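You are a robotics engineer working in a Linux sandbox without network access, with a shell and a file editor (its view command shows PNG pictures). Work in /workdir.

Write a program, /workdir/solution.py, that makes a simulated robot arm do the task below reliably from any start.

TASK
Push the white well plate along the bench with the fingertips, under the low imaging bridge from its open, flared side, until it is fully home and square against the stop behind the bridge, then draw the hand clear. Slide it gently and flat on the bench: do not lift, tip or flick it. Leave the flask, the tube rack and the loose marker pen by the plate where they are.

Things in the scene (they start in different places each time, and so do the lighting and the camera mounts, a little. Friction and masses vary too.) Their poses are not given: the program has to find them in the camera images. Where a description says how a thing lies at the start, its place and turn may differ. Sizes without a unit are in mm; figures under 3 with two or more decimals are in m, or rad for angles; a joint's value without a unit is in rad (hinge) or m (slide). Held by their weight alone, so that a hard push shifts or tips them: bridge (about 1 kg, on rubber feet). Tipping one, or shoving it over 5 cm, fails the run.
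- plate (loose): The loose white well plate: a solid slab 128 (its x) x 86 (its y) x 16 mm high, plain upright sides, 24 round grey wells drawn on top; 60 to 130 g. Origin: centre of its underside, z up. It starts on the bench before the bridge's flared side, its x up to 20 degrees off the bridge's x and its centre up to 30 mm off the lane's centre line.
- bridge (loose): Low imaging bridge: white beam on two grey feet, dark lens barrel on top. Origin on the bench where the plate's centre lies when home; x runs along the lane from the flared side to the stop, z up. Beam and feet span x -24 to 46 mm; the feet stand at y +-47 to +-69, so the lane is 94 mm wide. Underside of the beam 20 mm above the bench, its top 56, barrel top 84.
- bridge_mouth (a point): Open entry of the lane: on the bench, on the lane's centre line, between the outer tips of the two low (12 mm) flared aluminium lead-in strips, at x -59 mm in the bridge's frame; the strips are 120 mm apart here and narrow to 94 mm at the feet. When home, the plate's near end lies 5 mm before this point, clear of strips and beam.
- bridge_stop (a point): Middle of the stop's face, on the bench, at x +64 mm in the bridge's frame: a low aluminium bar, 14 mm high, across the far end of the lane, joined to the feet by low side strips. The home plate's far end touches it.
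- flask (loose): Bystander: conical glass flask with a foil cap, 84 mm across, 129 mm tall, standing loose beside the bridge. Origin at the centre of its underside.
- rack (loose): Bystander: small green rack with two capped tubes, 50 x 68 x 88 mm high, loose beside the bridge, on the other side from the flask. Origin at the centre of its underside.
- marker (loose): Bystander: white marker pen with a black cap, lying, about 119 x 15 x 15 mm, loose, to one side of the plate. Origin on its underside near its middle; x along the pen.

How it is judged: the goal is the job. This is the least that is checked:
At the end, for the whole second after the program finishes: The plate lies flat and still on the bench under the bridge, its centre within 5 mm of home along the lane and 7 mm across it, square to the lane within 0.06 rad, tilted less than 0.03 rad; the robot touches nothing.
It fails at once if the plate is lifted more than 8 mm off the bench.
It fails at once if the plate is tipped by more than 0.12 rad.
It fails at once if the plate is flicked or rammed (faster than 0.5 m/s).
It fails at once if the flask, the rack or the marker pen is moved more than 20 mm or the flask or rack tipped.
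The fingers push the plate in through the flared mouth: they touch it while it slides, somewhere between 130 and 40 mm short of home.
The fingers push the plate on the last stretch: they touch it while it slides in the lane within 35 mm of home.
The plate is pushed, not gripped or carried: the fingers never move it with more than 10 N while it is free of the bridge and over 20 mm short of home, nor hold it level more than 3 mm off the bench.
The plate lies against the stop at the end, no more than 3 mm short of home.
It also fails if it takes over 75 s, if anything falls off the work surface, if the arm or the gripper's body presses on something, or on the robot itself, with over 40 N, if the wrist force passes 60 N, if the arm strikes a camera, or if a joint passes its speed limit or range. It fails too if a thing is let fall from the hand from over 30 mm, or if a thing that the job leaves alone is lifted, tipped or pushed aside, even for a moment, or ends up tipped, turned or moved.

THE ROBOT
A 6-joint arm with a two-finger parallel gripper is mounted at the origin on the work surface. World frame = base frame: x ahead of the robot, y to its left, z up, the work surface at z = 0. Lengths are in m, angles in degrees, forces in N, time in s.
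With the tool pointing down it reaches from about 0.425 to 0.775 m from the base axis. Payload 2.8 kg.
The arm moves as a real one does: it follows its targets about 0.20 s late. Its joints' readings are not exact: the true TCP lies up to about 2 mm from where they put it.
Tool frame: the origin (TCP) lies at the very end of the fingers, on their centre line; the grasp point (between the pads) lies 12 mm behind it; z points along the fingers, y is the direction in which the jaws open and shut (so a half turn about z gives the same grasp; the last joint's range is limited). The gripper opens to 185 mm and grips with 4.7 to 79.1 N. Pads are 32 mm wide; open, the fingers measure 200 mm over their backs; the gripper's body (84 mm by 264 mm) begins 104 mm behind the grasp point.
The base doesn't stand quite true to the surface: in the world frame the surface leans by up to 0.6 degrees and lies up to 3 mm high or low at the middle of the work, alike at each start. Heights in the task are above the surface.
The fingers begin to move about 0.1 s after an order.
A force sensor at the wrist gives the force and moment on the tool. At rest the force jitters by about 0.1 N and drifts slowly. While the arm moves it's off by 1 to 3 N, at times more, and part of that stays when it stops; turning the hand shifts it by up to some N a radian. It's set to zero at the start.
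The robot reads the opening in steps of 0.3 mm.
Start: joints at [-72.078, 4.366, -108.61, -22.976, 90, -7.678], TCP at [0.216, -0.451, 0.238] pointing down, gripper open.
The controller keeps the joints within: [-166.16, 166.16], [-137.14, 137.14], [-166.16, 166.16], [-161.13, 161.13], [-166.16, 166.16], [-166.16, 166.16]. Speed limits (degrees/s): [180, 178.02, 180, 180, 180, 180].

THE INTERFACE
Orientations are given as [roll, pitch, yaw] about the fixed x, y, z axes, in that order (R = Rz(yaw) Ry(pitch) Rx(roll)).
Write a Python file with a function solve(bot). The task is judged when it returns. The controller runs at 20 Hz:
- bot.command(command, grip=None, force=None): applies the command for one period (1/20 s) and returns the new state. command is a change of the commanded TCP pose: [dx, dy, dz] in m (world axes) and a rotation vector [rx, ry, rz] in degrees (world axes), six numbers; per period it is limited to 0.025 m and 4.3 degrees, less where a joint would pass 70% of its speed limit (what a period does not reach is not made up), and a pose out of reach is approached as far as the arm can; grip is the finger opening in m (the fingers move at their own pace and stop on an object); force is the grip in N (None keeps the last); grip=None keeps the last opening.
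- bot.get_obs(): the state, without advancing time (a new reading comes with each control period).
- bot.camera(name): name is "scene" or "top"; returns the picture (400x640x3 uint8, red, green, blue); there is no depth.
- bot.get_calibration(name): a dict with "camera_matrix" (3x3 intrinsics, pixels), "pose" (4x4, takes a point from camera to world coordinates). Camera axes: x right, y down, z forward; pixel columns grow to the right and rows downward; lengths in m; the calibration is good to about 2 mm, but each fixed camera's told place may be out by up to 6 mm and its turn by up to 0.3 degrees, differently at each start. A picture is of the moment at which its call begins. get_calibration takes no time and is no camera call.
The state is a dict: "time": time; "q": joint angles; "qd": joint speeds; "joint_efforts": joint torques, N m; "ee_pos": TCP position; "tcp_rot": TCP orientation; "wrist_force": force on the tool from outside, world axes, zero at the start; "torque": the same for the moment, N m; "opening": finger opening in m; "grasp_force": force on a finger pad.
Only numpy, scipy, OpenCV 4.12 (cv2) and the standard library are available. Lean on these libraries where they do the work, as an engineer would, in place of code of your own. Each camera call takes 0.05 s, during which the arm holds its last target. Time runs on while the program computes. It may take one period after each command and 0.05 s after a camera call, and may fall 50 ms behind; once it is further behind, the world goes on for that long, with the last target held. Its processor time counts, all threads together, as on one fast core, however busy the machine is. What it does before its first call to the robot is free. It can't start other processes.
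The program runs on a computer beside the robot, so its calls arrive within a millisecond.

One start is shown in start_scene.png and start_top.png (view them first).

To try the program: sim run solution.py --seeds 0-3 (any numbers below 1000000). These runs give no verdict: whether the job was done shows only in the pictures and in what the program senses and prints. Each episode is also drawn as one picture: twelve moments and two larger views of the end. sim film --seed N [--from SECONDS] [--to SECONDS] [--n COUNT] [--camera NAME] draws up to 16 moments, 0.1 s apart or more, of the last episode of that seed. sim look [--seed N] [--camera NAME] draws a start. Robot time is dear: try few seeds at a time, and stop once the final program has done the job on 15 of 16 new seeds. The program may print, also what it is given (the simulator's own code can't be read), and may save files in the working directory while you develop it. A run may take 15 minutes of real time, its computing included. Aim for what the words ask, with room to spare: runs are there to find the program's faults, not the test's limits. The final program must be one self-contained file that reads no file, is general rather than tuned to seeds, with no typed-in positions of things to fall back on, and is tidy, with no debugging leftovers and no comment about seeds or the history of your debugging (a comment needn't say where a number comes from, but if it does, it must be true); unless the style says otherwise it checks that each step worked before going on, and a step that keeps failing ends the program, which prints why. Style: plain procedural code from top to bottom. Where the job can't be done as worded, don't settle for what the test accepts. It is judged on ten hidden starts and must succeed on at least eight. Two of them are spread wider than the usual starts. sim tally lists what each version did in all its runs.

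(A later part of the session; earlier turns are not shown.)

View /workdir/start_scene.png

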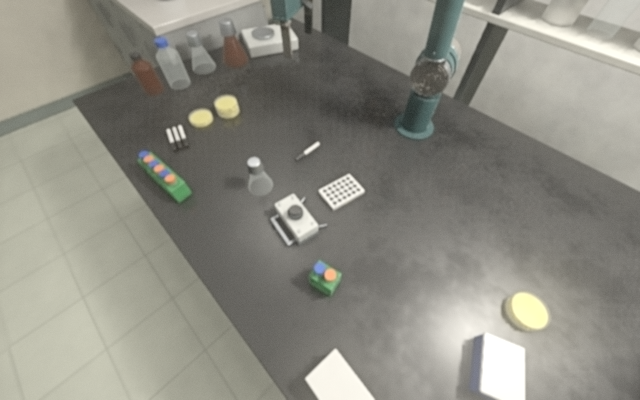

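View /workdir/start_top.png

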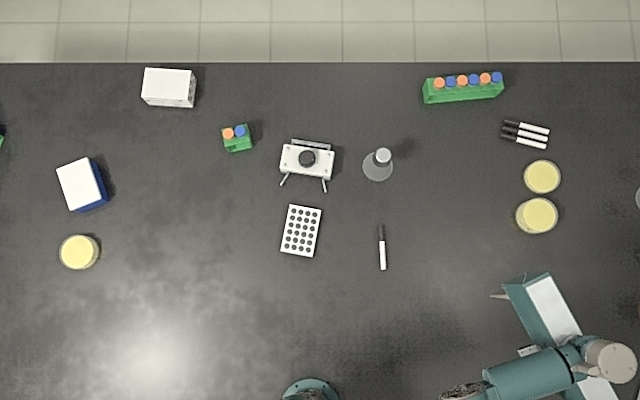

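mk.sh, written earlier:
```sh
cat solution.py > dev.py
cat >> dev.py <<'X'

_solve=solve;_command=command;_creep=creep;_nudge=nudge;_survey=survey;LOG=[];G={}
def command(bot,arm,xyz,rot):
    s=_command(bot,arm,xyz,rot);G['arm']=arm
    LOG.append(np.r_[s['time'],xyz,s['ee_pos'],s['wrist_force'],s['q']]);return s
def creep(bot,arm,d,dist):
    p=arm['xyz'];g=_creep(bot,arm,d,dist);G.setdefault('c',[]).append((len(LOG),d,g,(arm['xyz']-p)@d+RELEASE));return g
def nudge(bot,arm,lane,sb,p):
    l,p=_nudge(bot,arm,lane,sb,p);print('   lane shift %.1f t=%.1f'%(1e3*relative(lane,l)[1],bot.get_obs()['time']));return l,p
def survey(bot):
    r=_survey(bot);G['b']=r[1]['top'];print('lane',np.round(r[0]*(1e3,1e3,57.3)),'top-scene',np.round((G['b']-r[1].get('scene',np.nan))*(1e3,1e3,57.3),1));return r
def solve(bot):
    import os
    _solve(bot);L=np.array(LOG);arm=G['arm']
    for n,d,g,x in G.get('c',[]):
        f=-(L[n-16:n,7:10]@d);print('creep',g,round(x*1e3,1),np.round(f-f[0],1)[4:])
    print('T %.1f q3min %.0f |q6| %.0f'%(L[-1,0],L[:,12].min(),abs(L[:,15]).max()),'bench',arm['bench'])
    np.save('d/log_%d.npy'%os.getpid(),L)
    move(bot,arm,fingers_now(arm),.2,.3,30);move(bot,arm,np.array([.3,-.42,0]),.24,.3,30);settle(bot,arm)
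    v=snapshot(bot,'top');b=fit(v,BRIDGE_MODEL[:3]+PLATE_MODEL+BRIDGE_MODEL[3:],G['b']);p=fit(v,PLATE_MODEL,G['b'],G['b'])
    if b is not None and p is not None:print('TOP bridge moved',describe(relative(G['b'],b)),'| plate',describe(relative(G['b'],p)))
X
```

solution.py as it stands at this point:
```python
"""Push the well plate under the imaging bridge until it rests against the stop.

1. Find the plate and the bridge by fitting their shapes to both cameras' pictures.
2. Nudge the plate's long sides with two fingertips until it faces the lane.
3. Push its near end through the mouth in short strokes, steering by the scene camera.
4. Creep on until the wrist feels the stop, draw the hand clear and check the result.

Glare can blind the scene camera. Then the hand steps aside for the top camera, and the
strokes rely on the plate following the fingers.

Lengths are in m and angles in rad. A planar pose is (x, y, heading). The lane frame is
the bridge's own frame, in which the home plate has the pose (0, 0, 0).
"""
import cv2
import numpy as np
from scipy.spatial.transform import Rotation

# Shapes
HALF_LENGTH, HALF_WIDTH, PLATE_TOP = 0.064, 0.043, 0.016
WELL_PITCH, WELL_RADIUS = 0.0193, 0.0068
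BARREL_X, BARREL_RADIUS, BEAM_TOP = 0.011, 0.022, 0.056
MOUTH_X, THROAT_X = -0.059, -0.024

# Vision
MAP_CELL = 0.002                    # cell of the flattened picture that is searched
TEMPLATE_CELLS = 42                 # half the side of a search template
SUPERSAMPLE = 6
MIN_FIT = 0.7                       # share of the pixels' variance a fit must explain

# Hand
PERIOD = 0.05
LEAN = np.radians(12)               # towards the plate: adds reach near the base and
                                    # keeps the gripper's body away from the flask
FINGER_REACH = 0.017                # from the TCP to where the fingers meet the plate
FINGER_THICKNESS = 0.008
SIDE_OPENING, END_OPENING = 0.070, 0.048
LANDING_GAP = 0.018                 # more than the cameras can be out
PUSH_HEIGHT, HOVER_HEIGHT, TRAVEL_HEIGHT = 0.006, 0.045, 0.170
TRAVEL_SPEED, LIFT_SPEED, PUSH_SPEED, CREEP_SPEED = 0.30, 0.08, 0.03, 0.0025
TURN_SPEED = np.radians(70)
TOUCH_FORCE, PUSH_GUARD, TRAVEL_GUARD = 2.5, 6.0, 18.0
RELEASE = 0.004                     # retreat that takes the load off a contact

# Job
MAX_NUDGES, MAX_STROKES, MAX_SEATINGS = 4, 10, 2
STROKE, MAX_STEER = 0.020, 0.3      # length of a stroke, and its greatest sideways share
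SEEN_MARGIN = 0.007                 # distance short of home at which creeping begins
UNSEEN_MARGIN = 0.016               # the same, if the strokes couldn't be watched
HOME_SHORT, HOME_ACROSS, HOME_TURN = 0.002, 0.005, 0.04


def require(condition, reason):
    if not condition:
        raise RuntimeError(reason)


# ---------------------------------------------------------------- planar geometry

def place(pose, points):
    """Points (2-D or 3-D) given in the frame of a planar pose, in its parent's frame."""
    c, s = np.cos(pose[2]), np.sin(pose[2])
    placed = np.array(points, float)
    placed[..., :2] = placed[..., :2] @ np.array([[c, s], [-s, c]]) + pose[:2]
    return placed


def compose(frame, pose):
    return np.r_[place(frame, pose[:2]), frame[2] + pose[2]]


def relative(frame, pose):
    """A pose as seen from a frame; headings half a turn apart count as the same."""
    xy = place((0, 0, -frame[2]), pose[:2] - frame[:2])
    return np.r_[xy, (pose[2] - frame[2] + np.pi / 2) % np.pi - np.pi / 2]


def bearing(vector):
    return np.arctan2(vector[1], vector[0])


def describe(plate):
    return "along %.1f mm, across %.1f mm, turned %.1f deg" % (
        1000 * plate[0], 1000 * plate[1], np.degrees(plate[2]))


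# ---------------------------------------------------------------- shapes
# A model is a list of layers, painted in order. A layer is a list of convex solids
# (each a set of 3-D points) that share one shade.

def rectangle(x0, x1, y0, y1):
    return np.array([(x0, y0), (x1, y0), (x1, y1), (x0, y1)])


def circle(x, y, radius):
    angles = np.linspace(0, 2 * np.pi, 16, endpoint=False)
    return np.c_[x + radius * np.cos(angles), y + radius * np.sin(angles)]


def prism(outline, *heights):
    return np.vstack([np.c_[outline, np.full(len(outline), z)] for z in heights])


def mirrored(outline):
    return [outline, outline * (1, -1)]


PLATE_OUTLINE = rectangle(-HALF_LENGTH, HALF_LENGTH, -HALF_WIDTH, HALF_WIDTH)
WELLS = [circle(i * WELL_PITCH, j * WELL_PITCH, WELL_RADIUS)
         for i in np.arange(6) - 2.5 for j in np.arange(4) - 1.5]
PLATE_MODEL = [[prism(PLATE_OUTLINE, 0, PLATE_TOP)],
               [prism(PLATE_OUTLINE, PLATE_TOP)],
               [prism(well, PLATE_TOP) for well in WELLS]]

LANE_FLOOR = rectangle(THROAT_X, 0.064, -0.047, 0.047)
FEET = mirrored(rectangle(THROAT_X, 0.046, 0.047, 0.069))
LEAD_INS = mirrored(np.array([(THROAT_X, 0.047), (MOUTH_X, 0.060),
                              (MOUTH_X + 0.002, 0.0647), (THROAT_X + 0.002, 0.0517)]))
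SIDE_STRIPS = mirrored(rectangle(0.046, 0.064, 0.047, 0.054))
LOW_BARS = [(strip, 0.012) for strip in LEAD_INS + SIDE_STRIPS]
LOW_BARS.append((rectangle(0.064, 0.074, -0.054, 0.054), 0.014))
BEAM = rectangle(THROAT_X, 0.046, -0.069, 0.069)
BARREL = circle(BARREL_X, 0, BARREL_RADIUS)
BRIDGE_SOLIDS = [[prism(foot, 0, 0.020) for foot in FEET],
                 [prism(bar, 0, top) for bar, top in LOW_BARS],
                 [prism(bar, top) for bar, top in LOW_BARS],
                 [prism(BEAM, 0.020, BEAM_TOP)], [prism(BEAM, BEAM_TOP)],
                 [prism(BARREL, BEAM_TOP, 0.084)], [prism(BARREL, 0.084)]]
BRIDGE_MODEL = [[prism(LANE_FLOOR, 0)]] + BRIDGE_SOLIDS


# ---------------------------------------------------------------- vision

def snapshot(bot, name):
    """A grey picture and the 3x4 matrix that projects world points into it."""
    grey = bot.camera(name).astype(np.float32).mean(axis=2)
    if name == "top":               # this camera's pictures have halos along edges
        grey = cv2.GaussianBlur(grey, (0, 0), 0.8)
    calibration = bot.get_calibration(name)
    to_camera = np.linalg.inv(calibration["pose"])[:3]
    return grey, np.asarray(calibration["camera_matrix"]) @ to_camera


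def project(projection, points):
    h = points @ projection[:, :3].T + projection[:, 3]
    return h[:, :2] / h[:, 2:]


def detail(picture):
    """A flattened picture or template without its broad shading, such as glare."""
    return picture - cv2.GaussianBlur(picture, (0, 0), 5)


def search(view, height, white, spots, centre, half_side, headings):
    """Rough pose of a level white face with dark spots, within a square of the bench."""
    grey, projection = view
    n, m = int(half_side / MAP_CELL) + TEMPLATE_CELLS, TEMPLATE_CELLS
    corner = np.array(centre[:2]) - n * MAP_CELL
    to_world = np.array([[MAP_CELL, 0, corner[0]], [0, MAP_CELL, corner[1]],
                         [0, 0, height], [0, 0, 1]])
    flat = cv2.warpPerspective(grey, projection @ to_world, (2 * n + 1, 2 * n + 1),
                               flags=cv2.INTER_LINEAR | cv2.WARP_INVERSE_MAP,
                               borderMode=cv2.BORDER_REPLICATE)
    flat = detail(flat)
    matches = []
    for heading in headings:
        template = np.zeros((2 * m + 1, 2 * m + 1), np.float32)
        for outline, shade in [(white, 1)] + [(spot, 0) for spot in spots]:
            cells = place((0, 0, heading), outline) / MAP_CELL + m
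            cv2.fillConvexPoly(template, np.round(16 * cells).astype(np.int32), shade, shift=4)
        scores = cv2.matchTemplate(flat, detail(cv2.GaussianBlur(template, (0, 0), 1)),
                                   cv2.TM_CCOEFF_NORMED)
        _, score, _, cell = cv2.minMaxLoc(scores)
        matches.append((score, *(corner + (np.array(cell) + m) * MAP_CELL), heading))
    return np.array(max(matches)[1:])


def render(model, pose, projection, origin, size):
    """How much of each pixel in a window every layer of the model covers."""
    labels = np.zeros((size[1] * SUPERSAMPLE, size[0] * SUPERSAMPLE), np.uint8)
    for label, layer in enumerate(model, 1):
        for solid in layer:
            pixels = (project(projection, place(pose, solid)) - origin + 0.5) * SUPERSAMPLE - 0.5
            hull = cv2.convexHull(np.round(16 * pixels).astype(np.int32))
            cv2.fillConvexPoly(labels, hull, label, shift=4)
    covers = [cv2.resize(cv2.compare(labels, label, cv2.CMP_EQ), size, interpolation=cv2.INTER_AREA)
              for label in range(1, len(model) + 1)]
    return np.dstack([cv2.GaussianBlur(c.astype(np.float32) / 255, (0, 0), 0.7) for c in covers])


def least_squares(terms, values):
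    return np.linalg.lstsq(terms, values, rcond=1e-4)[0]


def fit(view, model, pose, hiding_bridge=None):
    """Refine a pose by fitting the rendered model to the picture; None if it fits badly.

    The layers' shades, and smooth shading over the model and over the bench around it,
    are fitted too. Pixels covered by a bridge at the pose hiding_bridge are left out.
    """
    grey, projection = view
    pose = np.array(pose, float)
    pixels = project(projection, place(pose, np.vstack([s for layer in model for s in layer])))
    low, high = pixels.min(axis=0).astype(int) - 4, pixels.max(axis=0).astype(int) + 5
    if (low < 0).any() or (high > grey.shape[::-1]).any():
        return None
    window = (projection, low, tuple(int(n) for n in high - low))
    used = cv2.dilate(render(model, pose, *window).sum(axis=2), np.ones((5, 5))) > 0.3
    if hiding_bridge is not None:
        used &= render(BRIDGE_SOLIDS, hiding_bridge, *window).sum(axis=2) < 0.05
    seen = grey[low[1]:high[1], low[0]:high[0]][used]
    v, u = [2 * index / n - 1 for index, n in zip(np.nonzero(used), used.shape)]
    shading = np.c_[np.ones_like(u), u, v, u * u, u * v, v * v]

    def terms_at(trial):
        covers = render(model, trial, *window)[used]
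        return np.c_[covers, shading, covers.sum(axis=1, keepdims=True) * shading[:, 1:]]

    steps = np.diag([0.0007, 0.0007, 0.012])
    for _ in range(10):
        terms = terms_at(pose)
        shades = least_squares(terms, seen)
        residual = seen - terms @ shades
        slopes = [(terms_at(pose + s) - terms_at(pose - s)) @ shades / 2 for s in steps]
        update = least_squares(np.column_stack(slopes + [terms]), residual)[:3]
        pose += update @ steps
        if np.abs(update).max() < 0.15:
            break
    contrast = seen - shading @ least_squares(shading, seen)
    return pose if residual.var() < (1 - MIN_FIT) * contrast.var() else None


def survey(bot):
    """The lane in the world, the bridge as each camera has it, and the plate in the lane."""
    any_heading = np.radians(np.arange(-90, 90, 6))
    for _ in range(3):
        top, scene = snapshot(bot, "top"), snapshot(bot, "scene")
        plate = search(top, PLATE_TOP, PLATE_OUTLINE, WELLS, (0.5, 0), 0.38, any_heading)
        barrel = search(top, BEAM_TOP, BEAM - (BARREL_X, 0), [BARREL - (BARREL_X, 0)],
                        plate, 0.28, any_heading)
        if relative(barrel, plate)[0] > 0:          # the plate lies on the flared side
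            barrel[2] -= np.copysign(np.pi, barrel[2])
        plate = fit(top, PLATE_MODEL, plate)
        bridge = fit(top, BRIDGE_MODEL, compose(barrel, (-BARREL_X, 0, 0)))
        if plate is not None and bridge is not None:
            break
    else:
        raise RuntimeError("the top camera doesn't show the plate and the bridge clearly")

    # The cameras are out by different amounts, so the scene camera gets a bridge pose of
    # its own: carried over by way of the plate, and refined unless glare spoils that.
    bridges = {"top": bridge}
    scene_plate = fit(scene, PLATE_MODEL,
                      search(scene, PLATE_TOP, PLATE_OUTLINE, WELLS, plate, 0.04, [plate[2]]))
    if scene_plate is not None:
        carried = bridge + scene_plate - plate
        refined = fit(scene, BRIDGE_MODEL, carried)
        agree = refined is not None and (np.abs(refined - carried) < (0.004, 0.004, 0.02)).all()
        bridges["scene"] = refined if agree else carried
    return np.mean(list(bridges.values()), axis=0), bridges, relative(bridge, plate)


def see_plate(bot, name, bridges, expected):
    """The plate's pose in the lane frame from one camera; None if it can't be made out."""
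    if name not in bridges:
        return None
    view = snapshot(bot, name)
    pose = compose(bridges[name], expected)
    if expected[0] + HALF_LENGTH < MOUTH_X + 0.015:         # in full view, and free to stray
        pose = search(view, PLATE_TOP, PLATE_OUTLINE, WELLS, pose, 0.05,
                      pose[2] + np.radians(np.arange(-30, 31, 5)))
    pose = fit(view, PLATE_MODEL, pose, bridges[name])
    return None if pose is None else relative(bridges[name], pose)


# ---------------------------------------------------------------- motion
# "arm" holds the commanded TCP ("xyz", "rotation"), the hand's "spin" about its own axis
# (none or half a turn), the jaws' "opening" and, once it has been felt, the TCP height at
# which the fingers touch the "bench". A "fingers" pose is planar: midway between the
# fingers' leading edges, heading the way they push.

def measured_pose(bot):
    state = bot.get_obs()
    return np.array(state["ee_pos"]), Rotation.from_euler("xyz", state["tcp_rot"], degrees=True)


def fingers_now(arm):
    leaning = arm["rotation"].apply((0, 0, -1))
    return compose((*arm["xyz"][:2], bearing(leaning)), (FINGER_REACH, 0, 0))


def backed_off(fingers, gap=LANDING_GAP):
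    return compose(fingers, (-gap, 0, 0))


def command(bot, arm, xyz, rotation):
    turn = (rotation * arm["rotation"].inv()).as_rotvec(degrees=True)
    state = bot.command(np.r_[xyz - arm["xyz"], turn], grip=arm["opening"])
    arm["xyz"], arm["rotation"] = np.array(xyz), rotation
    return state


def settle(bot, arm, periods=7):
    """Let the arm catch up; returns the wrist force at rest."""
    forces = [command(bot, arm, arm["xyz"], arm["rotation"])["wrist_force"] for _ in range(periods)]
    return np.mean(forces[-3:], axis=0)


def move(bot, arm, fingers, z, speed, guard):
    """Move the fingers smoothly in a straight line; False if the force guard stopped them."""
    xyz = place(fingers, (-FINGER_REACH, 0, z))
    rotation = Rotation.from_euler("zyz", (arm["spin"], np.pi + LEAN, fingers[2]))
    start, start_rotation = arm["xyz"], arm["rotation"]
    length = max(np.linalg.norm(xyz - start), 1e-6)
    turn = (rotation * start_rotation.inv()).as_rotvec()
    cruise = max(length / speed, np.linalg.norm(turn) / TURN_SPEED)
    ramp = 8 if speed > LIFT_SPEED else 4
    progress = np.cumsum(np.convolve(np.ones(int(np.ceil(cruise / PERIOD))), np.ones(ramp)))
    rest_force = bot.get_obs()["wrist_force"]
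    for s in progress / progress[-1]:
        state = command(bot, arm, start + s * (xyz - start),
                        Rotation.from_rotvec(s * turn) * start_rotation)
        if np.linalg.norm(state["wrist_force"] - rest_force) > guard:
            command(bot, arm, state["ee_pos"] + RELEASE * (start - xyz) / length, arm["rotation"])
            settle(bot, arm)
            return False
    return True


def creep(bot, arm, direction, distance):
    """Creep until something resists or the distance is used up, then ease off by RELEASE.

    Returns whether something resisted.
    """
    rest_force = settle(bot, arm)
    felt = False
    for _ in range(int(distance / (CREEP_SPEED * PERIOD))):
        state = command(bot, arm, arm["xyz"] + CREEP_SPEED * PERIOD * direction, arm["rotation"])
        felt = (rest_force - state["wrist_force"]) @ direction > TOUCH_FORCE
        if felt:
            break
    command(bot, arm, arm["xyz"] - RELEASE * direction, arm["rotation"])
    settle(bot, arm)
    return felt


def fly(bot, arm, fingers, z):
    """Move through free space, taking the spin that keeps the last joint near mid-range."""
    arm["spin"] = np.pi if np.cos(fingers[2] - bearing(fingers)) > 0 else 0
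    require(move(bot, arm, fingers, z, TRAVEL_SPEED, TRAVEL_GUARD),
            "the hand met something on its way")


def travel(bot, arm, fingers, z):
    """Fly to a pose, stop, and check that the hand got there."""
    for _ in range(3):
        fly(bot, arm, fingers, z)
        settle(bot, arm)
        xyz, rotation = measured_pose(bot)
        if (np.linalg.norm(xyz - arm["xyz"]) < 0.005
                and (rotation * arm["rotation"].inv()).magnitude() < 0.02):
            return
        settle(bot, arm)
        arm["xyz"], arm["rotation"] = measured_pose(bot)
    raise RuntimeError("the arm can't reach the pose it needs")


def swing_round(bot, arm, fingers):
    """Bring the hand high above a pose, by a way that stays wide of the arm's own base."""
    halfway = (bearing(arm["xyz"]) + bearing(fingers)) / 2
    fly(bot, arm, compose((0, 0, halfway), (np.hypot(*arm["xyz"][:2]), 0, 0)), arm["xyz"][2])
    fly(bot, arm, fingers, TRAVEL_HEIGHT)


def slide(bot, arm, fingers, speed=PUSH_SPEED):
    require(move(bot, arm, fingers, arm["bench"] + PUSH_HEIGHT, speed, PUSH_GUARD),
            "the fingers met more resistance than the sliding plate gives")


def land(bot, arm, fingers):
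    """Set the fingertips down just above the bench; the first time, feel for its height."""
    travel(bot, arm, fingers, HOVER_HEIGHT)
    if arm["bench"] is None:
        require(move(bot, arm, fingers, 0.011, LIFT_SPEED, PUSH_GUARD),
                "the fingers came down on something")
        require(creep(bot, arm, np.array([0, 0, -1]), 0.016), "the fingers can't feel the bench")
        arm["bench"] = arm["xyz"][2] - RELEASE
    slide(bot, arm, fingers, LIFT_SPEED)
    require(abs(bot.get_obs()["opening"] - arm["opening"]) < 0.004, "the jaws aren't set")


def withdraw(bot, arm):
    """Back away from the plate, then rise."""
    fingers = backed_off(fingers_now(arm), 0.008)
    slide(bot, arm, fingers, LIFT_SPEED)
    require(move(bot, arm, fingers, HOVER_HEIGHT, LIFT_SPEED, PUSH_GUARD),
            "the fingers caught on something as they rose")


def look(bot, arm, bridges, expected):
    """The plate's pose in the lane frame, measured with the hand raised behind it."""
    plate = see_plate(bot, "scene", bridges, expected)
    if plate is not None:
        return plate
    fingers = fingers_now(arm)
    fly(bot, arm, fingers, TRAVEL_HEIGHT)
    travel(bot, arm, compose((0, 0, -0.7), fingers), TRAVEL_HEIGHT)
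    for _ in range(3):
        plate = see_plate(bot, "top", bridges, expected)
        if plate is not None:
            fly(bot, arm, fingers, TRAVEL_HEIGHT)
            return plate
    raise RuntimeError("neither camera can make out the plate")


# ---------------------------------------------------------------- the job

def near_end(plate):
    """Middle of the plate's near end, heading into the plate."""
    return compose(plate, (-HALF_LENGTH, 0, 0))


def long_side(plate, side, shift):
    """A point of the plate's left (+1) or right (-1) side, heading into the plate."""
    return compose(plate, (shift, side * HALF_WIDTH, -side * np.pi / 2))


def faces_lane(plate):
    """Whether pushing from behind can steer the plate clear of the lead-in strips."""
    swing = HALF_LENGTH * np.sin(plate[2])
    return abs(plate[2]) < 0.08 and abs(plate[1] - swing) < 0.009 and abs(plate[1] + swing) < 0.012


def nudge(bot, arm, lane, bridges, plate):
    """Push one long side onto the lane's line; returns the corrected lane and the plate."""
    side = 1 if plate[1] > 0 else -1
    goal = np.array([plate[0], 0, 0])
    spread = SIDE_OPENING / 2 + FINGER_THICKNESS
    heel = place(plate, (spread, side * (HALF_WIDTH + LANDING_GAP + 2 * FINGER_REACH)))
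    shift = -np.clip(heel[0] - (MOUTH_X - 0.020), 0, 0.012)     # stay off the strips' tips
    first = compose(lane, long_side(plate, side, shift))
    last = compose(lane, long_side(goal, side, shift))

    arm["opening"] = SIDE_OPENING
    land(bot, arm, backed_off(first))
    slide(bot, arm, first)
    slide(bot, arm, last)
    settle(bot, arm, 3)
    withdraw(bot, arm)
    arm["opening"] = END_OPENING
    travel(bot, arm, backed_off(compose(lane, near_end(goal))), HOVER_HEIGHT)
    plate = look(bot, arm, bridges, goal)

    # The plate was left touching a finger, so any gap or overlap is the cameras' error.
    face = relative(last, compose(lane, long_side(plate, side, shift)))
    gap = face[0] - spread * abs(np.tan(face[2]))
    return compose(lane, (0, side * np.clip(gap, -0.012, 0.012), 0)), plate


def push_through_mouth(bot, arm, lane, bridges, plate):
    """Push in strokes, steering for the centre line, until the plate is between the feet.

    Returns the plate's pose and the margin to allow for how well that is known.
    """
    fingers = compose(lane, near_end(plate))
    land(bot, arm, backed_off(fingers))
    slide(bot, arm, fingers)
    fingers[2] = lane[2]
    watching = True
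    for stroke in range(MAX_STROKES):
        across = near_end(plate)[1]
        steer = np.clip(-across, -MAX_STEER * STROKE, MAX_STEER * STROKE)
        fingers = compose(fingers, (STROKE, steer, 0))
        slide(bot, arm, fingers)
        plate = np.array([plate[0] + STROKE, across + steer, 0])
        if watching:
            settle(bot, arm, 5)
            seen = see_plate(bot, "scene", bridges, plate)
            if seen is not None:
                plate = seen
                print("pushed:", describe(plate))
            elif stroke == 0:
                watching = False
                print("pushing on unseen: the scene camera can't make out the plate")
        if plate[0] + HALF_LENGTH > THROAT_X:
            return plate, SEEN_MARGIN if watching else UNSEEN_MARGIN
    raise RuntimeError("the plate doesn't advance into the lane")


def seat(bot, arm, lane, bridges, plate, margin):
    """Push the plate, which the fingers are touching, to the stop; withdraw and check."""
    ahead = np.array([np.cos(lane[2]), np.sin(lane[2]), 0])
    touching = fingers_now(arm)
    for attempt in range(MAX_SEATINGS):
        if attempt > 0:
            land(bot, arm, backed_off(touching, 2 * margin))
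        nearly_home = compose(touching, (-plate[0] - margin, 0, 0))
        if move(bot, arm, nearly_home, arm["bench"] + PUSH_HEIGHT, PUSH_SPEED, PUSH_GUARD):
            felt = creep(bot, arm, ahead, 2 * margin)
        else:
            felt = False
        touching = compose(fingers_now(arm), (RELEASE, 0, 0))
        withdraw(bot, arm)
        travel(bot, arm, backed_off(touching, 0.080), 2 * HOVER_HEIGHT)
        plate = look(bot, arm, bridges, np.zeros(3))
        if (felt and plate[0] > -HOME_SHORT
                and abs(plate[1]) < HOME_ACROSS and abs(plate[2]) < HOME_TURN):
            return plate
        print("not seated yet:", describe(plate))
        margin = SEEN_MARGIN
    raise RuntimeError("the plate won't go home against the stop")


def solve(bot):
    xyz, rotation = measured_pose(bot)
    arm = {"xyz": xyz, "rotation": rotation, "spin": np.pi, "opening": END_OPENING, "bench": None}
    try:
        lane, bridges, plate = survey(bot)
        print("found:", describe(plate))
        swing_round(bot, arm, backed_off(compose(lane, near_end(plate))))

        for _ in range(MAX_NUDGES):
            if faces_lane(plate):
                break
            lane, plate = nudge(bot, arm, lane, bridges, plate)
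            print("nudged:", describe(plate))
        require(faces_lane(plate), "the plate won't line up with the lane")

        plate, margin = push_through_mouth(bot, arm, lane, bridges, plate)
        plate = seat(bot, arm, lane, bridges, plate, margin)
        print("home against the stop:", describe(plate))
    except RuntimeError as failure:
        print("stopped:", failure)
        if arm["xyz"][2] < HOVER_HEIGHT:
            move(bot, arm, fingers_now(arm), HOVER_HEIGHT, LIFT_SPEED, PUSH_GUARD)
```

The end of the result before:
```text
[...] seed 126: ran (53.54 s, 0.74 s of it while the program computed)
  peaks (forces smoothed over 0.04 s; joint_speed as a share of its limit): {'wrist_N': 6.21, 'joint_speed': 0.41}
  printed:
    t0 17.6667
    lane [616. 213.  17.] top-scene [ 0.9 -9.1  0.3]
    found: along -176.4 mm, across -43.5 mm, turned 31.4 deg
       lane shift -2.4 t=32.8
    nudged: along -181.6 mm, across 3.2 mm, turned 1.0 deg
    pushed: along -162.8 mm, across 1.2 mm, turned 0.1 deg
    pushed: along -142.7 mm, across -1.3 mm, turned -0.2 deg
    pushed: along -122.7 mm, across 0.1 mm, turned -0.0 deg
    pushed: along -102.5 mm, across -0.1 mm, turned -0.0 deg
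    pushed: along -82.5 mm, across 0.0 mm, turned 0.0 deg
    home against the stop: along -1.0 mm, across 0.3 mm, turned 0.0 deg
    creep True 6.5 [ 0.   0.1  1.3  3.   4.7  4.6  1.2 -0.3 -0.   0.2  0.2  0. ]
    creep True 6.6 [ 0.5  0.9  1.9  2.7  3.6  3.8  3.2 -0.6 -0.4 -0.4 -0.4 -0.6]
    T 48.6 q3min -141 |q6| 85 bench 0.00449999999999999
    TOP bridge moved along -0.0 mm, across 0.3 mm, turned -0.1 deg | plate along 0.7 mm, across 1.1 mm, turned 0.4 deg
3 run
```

```bash
cd /workdir; python3 - <<'E'
s=open('solution.py').read()
def rep(a,b):
    global s
    assert s.count(a)==1,a
    s=s.replace(a,b)
rep("fingers, 0.011, LIFT","fingers, FEEL_FROM, LIFT")
rep('''np.array([0, 0, -1]), 0.016), "the fingers can't feel the bench")''','''np.array([0, 0, -1]), FEEL_OVER),
                "the fingers can't feel the bench")''')
rep("TRAVEL_SPEED, LIFT_SPEED, PUSH_SPEED, C","FEEL_FROM, FEEL_OVER = 0.013, 0.019  # TCP height and stroke for finding the bench\nTRAVEL_SPEED, LIFT_SPEED, PUSH_SPEED, C")
rep("compose((0, 0, -0.7), fingers)","compose((0, 0, STEP_ASIDE), fingers)")
rep("TURN_SPEED = np.radians(70)\n","TURN_SPEED = np.radians(70)\nSTEP_ASIDE = np.radians(-40)        # swing about the base that clears the top camera's view\n")
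rep('''        if move(bot, arm, nearly_home, arm["bench"] + PUSH_HEIGHT, PUSH_SPEED, PUSH_GUARD):
            felt = creep(bot, arm, ahead, 2 * margin)
        else:
            felt = False
''','''        slid = move(bot, arm, nearly_home, arm["bench"] + PUSH_HEIGHT, PUSH_SPEED, PUSH_GUARD)
        felt = slid and creep(bot, arm, ahead, 2 * margin)
''')
open('solution.py','w').write(s)
E
sed -n 1,60p solution.py; sed -n '/the job$/,$p' solution.py; sim run solution.py --seeds 2000-2007 | grep -v -e drawn -e pushed:
```

```text
"""Push the well plate under the imaging bridge until it rests against the stop.

1. Find the plate and the bridge by fitting their shapes to both cameras' pictures.
2. Nudge the plate's long sides with two fingertips until it faces the lane.
3. Push its near end through the mouth in short strokes, steering by the scene camera.
4. Creep on until the wrist feels the stop, draw the hand clear and check the result.

Glare can blind the scene camera. Then the hand steps aside for the top camera, and the
strokes rely on the plate following the fingers.

Lengths are in m and angles in rad. A planar pose is (x, y, heading). The lane frame is
the bridge's own frame, in which the home plate has the pose (0, 0, 0).
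"""
import cv2
import numpy as np
from scipy.spatial.transform import Rotation

# Shapes
HALF_LENGTH, HALF_WIDTH, PLATE_TOP = 0.064, 0.043, 0.016
WELL_PITCH, WELL_RADIUS = 0.0193, 0.0068
BARREL_X, BARREL_RADIUS, BEAM_TOP = 0.011, 0.022, 0.056
MOUTH_X, THROAT_X = -0.059, -0.024

# Vision
MAP_CELL = 0.002                    # cell of the flattened picture that is searched
TEMPLATE_CELLS = 42                 # half the side of a search template
SUPERSAMPLE = 6
MIN_FIT = 0.7                       # share of the pixels' variance a fit must explain

# Hand
PERIOD = 0.05
LEAN = np.radians(12)               # towards the plate: adds reach near the base and
                                    # keeps the gripper's body away from the flask
FINGER_REACH = 0.017                # from the TCP to where the fingers meet the plate
FINGER_THICKNESS = 0.008
SIDE_OPENING, END_OPENING = 0.070, 0.048
LANDING_GAP = 0.018                 # more than the cameras can be out
PUSH_HEIGHT, HOVER_HEIGHT, TRAVEL_HEIGHT = 0.006, 0.045, 0.170
FEEL_FROM, FEEL_OVER = 0.013, 0.019  # TCP height and stroke for finding the bench
TRAVEL_SPEED, LIFT_SPEED, PUSH_SPEED, CREEP_SPEED = 0.30, 0.08, 0.03, 0.0025
TURN_SPEED = np.radians(70)
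STEP_ASIDE = np.radians(-40)        # swing about the base that clears the top camera's view
TOUCH_FORCE, PUSH_GUARD, TRAVEL_GUARD = 2.5, 6.0, 18.0
RELEASE = 0.004                     # retreat that takes the load off a contact

# Job
MAX_NUDGES, MAX_STROKES, MAX_SEATINGS = 4, 10, 2
STROKE, MAX_STEER = 0.020, 0.3      # length of a stroke, and its greatest sideways share
SEEN_MARGIN = 0.007                 # distance short of home at which creeping begins
UNSEEN_MARGIN = 0.016               # the same, if the strokes couldn't be watched
HOME_SHORT, HOME_ACROSS, HOME_TURN = 0.002, 0.005, 0.04


def require(condition, reason):
    if not condition:
        raise RuntimeError(reason)


# ---------------------------------------------------------------- planar geometry

# ---------------------------------------------------------------- the job

def near_end(plate):
    """Middle of the plate's near end, heading into the plate."""
    return compose(plate, (-HALF_LENGTH, 0, 0))


def long_side(plate, side, shift):
    """A point of the plate's left (+1) or right (-1) side, heading into the plate."""
    return compose(plate, (shift, side * HALF_WIDTH, -side * np.pi / 2))


def faces_lane(plate):
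    """Whether pushing from behind can steer the plate clear of the lead-in strips."""
    swing = HALF_LENGTH * np.sin(plate[2])
    return abs(plate[2]) < 0.08 and abs(plate[1] - swing) < 0.009 and abs(plate[1] + swing) < 0.012


def nudge(bot, arm, lane, bridges, plate):
    """Push one long side onto the lane's line; returns the corrected lane and the plate."""
    side = 1 if plate[1] > 0 else -1
    goal = np.array([plate[0], 0, 0])
    spread = SIDE_OPENING / 2 + FINGER_THICKNESS
    heel = place(plate, (spread, side * (HALF_WIDTH + LANDING_GAP + 2 * FINGER_REACH)))
    shift = -np.clip(heel[0] - (MOUTH_X - 0.020), 0, 0.012)     # stay off the strips' tips
    first = compose(lane, long_side(plate, side, shift))
    last = compose(lane, long_side(goal, side, shift))

    arm["opening"] = SIDE_OPENING
    land(bot, arm, backed_off(first))
    slide(bot, arm, first)
    slide(bot, arm, last)
    settle(bot, arm, 3)
    withdraw(bot, arm)
    arm["opening"] = END_OPENING
    travel(bot, arm, backed_off(compose(lane, near_end(goal))), HOVER_HEIGHT)
    plate = look(bot, arm, bridges, goal)

    # The plate was left touching a finger, so any gap or overlap is the cameras' error.
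    face = relative(last, compose(lane, long_side(plate, side, shift)))
    gap = face[0] - spread * abs(np.tan(face[2]))
    return compose(lane, (0, side * np.clip(gap, -0.012, 0.012), 0)), plate


def push_through_mouth(bot, arm, lane, bridges, plate):
    """Push in strokes, steering for the centre line, until the plate is between the feet.

    Returns the plate's pose and the margin to allow for how well that is known.
    """
    fingers = compose(lane, near_end(plate))
    land(bot, arm, backed_off(fingers))
    slide(bot, arm, fingers)
    fingers[2] = lane[2]
    watching = True
    for stroke in range(MAX_STROKES):
        across = near_end(plate)[1]
        steer = np.clip(-across, -MAX_STEER * STROKE, MAX_STEER * STROKE)
        fingers = compose(fingers, (STROKE, steer, 0))
        slide(bot, arm, fingers)
        plate = np.array([plate[0] + STROKE, across + steer, 0])
        if watching:
            settle(bot, arm, 5)
            seen = see_plate(bot, "scene", bridges, plate)
            if seen is not None:
                plate = seen
                print("pushed:", describe(plate))
            elif stroke == 0:
                watching = False
                print("pushing on unseen: the scene camera can't make out the plate")
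        if plate[0] + HALF_LENGTH > THROAT_X:
            return plate, SEEN_MARGIN if watching else UNSEEN_MARGIN
    raise RuntimeError("the plate doesn't advance into the lane")


def seat(bot, arm, lane, bridges, plate, margin):
    """Push the plate, which the fingers are touching, to the stop; withdraw and check."""
    ahead = np.array([np.cos(lane[2]), np.sin(lane[2]), 0])
    touching = fingers_now(arm)
    for attempt in range(MAX_SEATINGS):
        if attempt > 0:
            land(bot, arm, backed_off(touching, 2 * margin))
        nearly_home = compose(touching, (-plate[0] - margin, 0, 0))
        slid = move(bot, arm, nearly_home, arm["bench"] + PUSH_HEIGHT, PUSH_SPEED, PUSH_GUARD)
        felt = slid and creep(bot, arm, ahead, 2 * margin)
        touching = compose(fingers_now(arm), (RELEASE, 0, 0))
        withdraw(bot, arm)
        travel(bot, arm, backed_off(touching, 0.080), 2 * HOVER_HEIGHT)
        plate = look(bot, arm, bridges, np.zeros(3))
        if (felt and plate[0] > -HOME_SHORT
                and abs(plate[1]) < HOME_ACROSS and abs(plate[2]) < HOME_TURN):
            return plate
        print("not seated yet:", describe(plate))
        margin = SEEN_MARGIN
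    raise RuntimeError("the plate won't go home against the stop")


def solve(bot):
    xyz, rotation = measured_pose(bot)
    arm = {"xyz": xyz, "rotation": rotation, "spin": np.pi, "opening": END_OPENING, "bench": None}
    try:
        lane, bridges, plate = survey(bot)
        print("found:", describe(plate))
        swing_round(bot, arm, backed_off(compose(lane, near_end(plate))))

        for _ in range(MAX_NUDGES):
            if faces_lane(plate):
                break
            lane, plate = nudge(bot, arm, lane, bridges, plate)
            print("nudged:", describe(plate))
        require(faces_lane(plate), "the plate won't line up with the lane")

        plate, margin = push_through_mouth(bot, arm, lane, bridges, plate)
        plate = seat(bot, arm, lane, bridges, plate, margin)
        print("home against the stop:", describe(plate))
    except RuntimeError as failure:
        print("stopped:", failure)
        if arm["xyz"][2] < HOVER_HEIGHT:
            move(bot, arm, fingers_now(arm), HOVER_HEIGHT, LIFT_SPEED, PUSH_GUARD)
seed 2000: ran (31.51 s, 0.31 s of it while the program computed)
  peaks (forces smoothed over 0.04 s; joint_speed as a share of its limit): {'wrist_N': 6.46, 'joint_speed': 0.37}
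  printed:
    found: along -165.4 mm, across -14.1 mm, turned -3.6 deg
    nudged: along -164.5 mm, across 2.0 mm, turned -0.3 deg
    home against the stop: along 0.3 mm, across -0.4 mm, turned -0.0 deg
seed 2001: ran (31.42 s, 0.37 s of it while the program computed)
  peaks (forces smoothed over 0.04 s; joint_speed as a share of its limit): {'wrist_N': 7.42, 'joint_speed': 0.39}
  printed:
    found: along -172.5 mm, across -10.4 mm, turned 11.3 deg
    nudged: along -173.4 mm, across 3.5 mm, turned 0.3 deg
    home against the stop: along -0.9 mm, across 0.5 mm, turned 0.1 deg
seed 2002: ran (33.12 s, 0.42 s of it while the program computed)
  peaks (forces smoothed over 0.04 s; joint_speed as a share of its limit): {'wrist_N': 6.5, 'joint_speed': 0.4}
  printed:
    found: along -163.6 mm, across -20.1 mm, turned -13.2 deg
    nudged: along -166.6 mm, across 2.3 mm, turned -0.0 deg
    home against the stop: along -1.4 mm, across 0.3 mm, turned 0.1 deg
seed 2003: ran (31.38 s, 0.33 s of it while the program computed)
  peaks (forces smoothed over 0.04 s; joint_speed as a share of its limit): {'wrist_N': 6.01, 'joint_speed': 0.38}
  printed:
    found: along -155.4 mm, across -21.9 mm, turned -10.4 deg
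    nudged: along -155.9 mm, across 3.3 mm, turned -0.4 deg
    home against the stop: along -0.7 mm, across -0.4 mm, turned -0.0 deg
seed 2004: ran (31.45 s, 0.3 s of it while the program computed)
  peaks (forces smoothed over 0.04 s; joint_speed as a share of its limit): {'wrist_N': 6.24, 'joint_speed': 0.39}
  printed:
    found: along -169.0 mm, across -27.0 mm, turned 1.8 deg
    nudged: along -167.1 mm, across -0.4 mm, turned 0.1 deg
    home against the stop: along 0.0 mm, across -0.4 mm, turned 0.1 deg
seed 2005: ran (32.31 s, 0.36 s of it while the program computed)
  peaks (forces smoothed over 0.04 s; joint_speed as a share of its limit): {'wrist_N': 7.46, 'joint_speed': 0.4}
  printed:
    found: along -184.5 mm, across 6.2 mm, turned 7.2 deg
    nudged: along -181.9 mm, across 0.3 mm, turned 3.4 deg
    home against the stop: along 0.9 mm, across 1.6 mm, turned 0.7 deg
seed 2006: ran (33.42 s, 0.33 s of it while the program computed)
  peaks (forces smoothed over 0.04 s; joint_speed as a share of its limit): {'wrist_N': 6.49, 'joint_speed': 0.38}
  printed:
    found: along -175.9 mm, across 27.4 mm, turned -3.6 deg
    nudged: along -176.9 mm, across -2.7 mm, turned -0.2 deg
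    home against the stop: along -0.2 mm, across 0.1 mm, turned 0.0 deg
seed 2007: ran (32.67 s, 0.57 s of it while the program computed)
  peaks (forces smoothed over 0.04 s; joint_speed as a share of its limit): {'wrist_N': 6.19, 'joint_speed': 0.37}
  printed:
    found: along -175.4 mm, across 7.2 mm, turned -16.3 deg
    nudged: along -178.1 mm, across -3.4 mm, turned -4.5 deg
    home against the stop: along 2.3 mm, across 0.2 mm, turned 0.5 deg
8 run
```

```bash
cd /workdir; sim run solution.py --seeds 2008-2015 | grep -v -e drawn -e pushed: ; sim tally; python3 - <<'E'
import cv2,glob,numpy as np
T=[]
for s in range(2000,2016):
    im=cv2.imread(glob.glob('pics/film_*_%d.png'%s)[0]);T.append(cv2.resize(im[755:1035,100:500],(480,336)))
cv2.imwrite('v.png',np.vstack([np.hstack(T[i:i+4]) for i in range(0,16,4)]))
E
sim film --seed 2007 --from 9 --to 32 --n 16
```

View /workdir/v.png

```text
seed 2008: ran (33.83 s, 0.38 s of it while the program computed)
  peaks (forces smoothed over 0.04 s; joint_speed as a share of its limit): {'wrist_N': 5.51, 'joint_speed': 0.38}
  printed:
    found: along -176.6 mm, across 15.5 mm, turned 17.6 deg
    nudged: along -175.3 mm, across -3.4 mm, turned 1.3 deg
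    home against the stop: along 0.5 mm, across -0.6 mm, turned 0.0 deg
seed 2009: ran (32.86 s, 0.31 s of it while the program computed)
  peaks (forces smoothed over 0.04 s; joint_speed as a share of its limit): {'wrist_N': 5.21, 'joint_speed': 0.41}
  printed:
    found: along -175.1 mm, across -18.1 mm, turned -8.3 deg
    nudged: along -175.3 mm, across 1.9 mm, turned -0.0 deg
    home against the stop: along -0.9 mm, across 0.7 mm, turned 0.4 deg
seed 2010: ran (38.36 s, 0.31 s of it while the program computed)
  peaks (forces smoothed over 0.04 s; joint_speed as a share of its limit): {'wrist_N': 6.43, 'joint_speed': 0.38}
  printed:
    found: along -159.0 mm, across -0.6 mm, turned 14.8 deg
    nudged: along -162.8 mm, across 7.0 mm, turned 5.9 deg
    nudged: along -161.7 mm, across -1.8 mm, turned 0.5 deg
    home against the stop: along 0.2 mm, across -0.1 mm, turned 0.0 deg
seed 2011: ran (35.0 s, 0.5 s of it while the program computed)
  peaks (forces smoothed over 0.04 s; joint_speed as a share of its limit): {'wrist_N': 5.73, 'joint_speed': 0.43}
  printed:
    found: along -165.1 mm, across -6.8 mm, turned 16.0 deg
    nudged: along -167.9 mm, across 4.0 mm, turned 4.4 deg
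    pushing on unseen: the scene camera can't make out the plate
    home against the stop: along 0.4 mm, across -0.1 mm, turned -0.3 deg
seed 2012: ran (30.42 s, 0.33 s of it while the program computed)
  peaks (forces smoothed over 0.04 s; joint_speed as a share of its limit): {'wrist_N': 5.91, 'joint_speed': 0.41}
  printed:
    found: along -160.2 mm, across 16.8 mm, turned -2.8 deg
    nudged: along -161.1 mm, across -0.9 mm, turned -0.5 deg
    home against the stop: along -0.4 mm, across -0.4 mm, turned -0.1 deg
seed 2013: ran (37.57 s, 0.42 s of it while the program computed)
  peaks (forces smoothed over 0.04 s; joint_speed as a share of its limit): {'wrist_N': 5.09, 'joint_speed': 0.4}
  printed:
    found: along -159.3 mm, across 3.8 mm, turned 18.0 deg
    nudged: along -156.7 mm, across -12.0 mm, turned 5.7 deg
    nudged: along -157.3 mm, across 2.7 mm, turned 0.7 deg
    home against the stop: along -1.3 mm, across 1.6 mm, turned 0.6 deg
seed 2014: ran (32.09 s, 0.29 s of it while the program computed)
  peaks (forces smoothed over 0.04 s; joint_speed as a share of its limit): {'wrist_N': 5.8, 'joint_speed': 0.37}
  printed:
    found: along -160.7 mm, across 30.1 mm, turned 10.5 deg
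    nudged: along -162.3 mm, across -7.5 mm, turned 0.1 deg
    home against the stop: along -1.2 mm, across 0.0 mm, turned 0.1 deg
seed 2015: ran (34.51 s, 0.56 s of it while the program computed)
  peaks (forces smoothed over 0.04 s; joint_speed as a share of its limit): {'wrist_N': 5.24, 'joint_speed': 0.4}
  printed:
    found: along -179.7 mm, across -22.4 mm, turned 14.5 deg
    nudged: along -180.5 mm, across -4.1 mm, turned 1.1 deg
    pushing on unseen: the scene camera can't make out the plate
    home against the stop: along -1.6 mm, across 3.0 mm, turned 0.1 deg
8 run
version 1, grab.py: 2 runs, on seeds 0-1; peak wrist force 0 N, highest fall 0 mm, largest shift of a thing to be left alone 0 mm
version 2, ex.py: 1 runs, on seeds 0; peak wrist force 44 N, highest fall 0 mm, largest shift of a thing to be left alone 0 mm
version 3, dev.py: 2 runs, on seeds 1,119; peak wrist force 5 N, highest fall 0 mm, largest shift of a thing to be left alone 0 mm
version 4, dev.py: 1 runs, on seeds 119; peak wrist force 5 N, highest fall 0 mm, largest shift of a thing to be left alone 0 mm
version 5, dev.py: 6 runs, on seeds 101,107,119,122,129,139; peak wrist force 7 N, highest fall 0 mm, largest shift of a thing to be left alone 0 mm
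version 6, dev.py: 5 runs, on seeds 107,111,129,139,159; peak wrist force 6 N, highest fall 0 mm, largest shift of a thing to be left alone 0 mm
version 7, stress.py: 3 runs, on seeds 103,106,126; peak wrist force 6 N, highest fall 0 mm, largest shift of a thing to be left alone 0 mm
version 8, solution.py as it stands: 16 runs, on seeds 2000-2015; peak wrist force 8 N, highest fall 0 mm, largest shift of a thing to be left alone 0 mm
picture: /workdir/pics/part_0_2007.png
```

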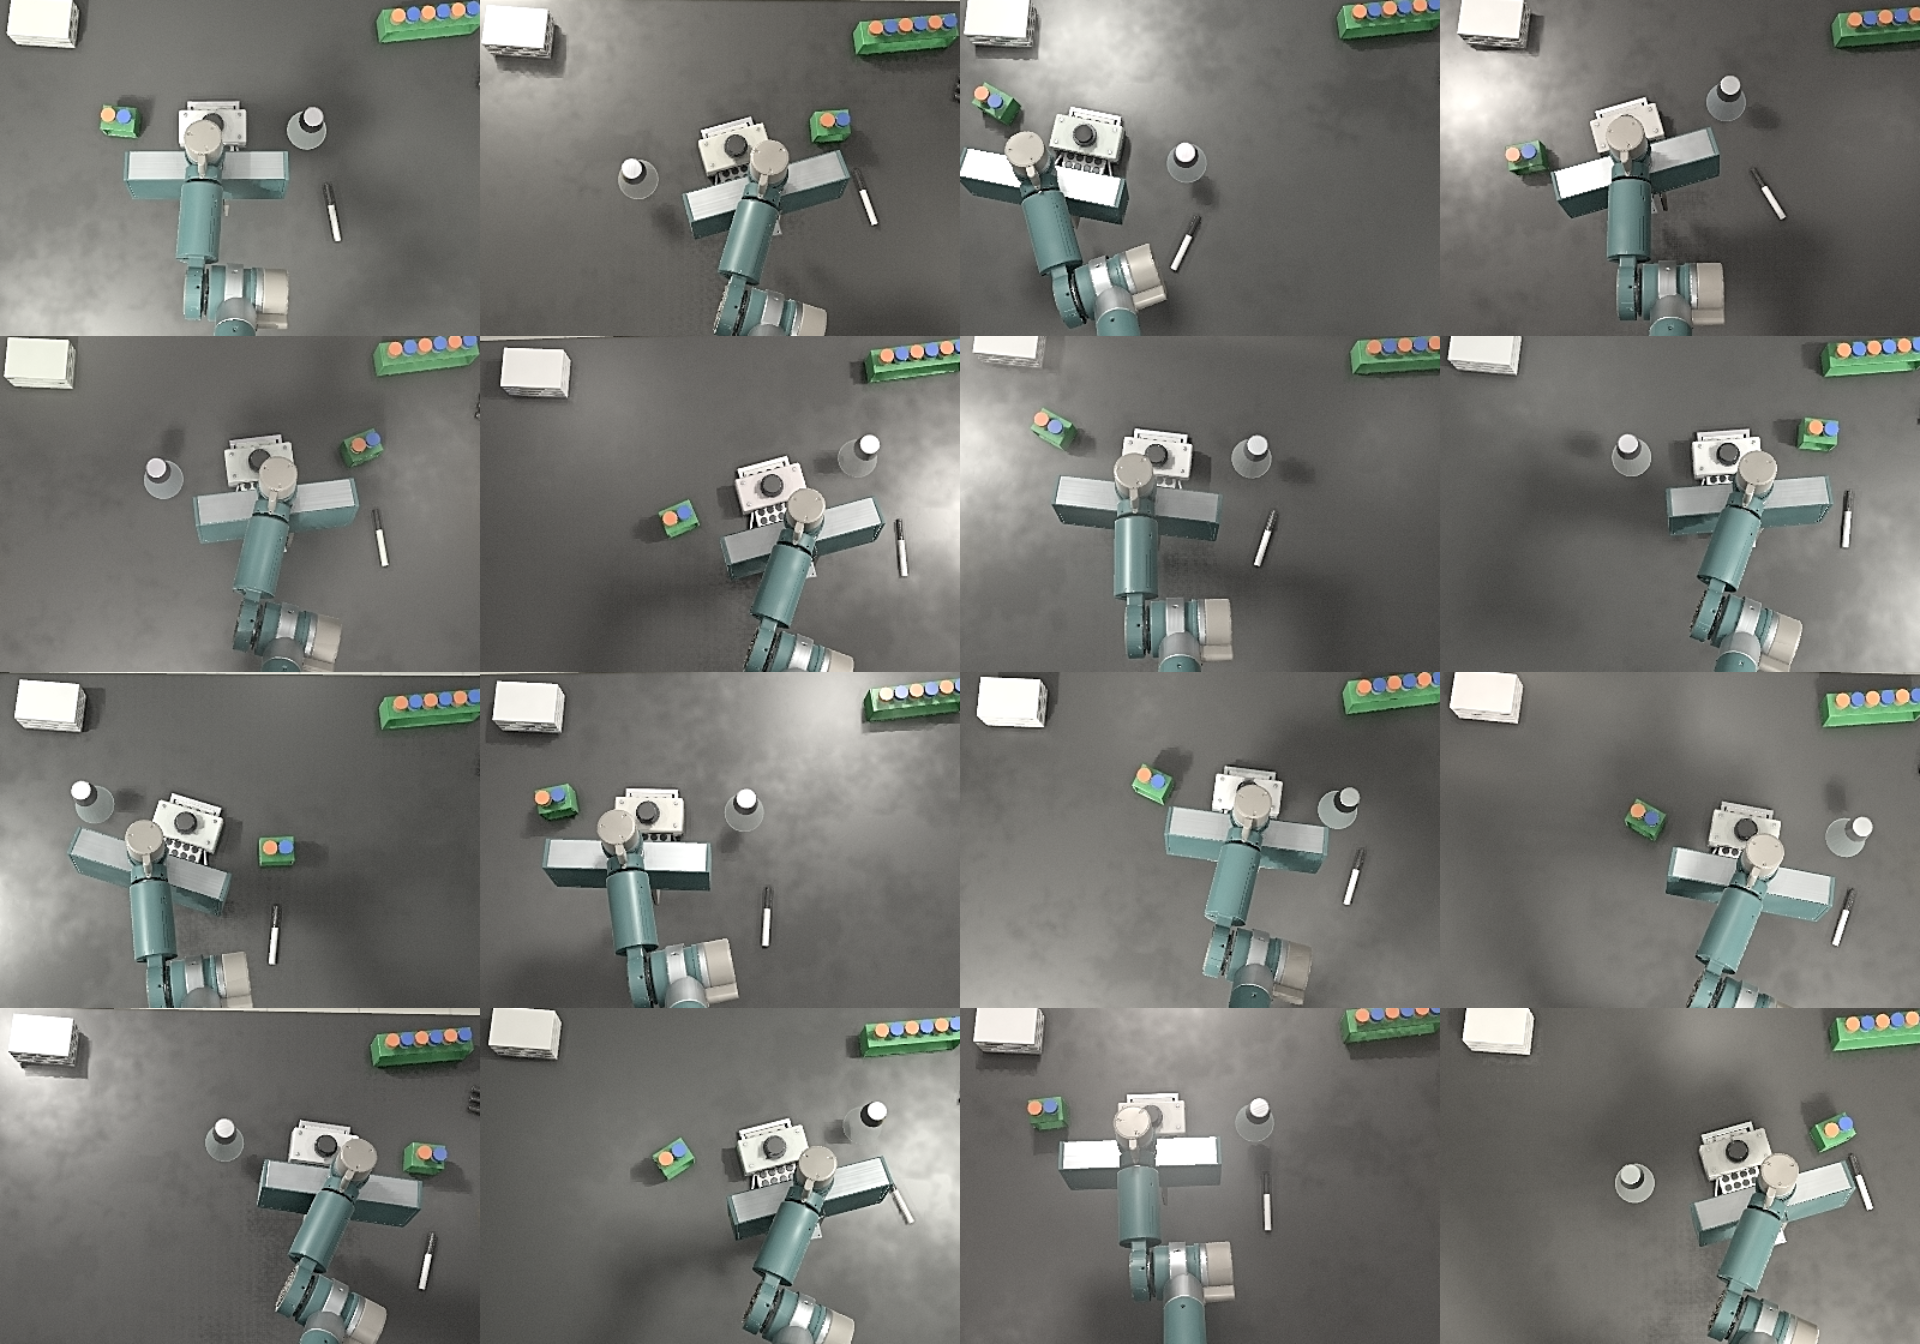

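View /workdir/pics/part_0_2007.png

```bash
cd /workdir; rm -rf dev.py stress.py ex.py grab.py per.py t?.py v.py v*.png mk.sh d fr lk ls __pycache__; ls; sim tally | tail -1
```

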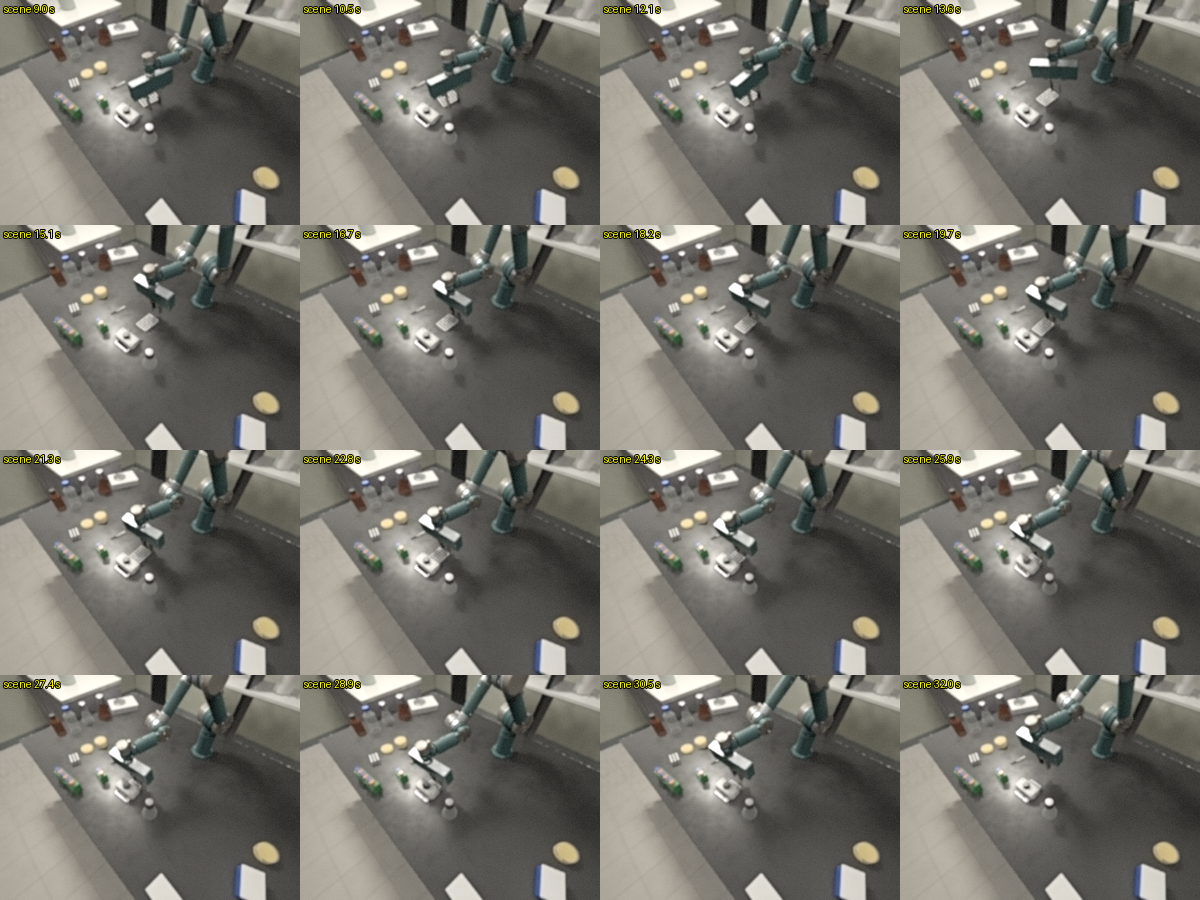

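```text
pics
solution.py
start_scene.png
start_top.png
version 8, solution.py as it stands: 16 runs, on seeds 2000-2015; peak wrist force 8 N, highest fall 0 mm, largest shift of a thing to be left alone 0 mm
```

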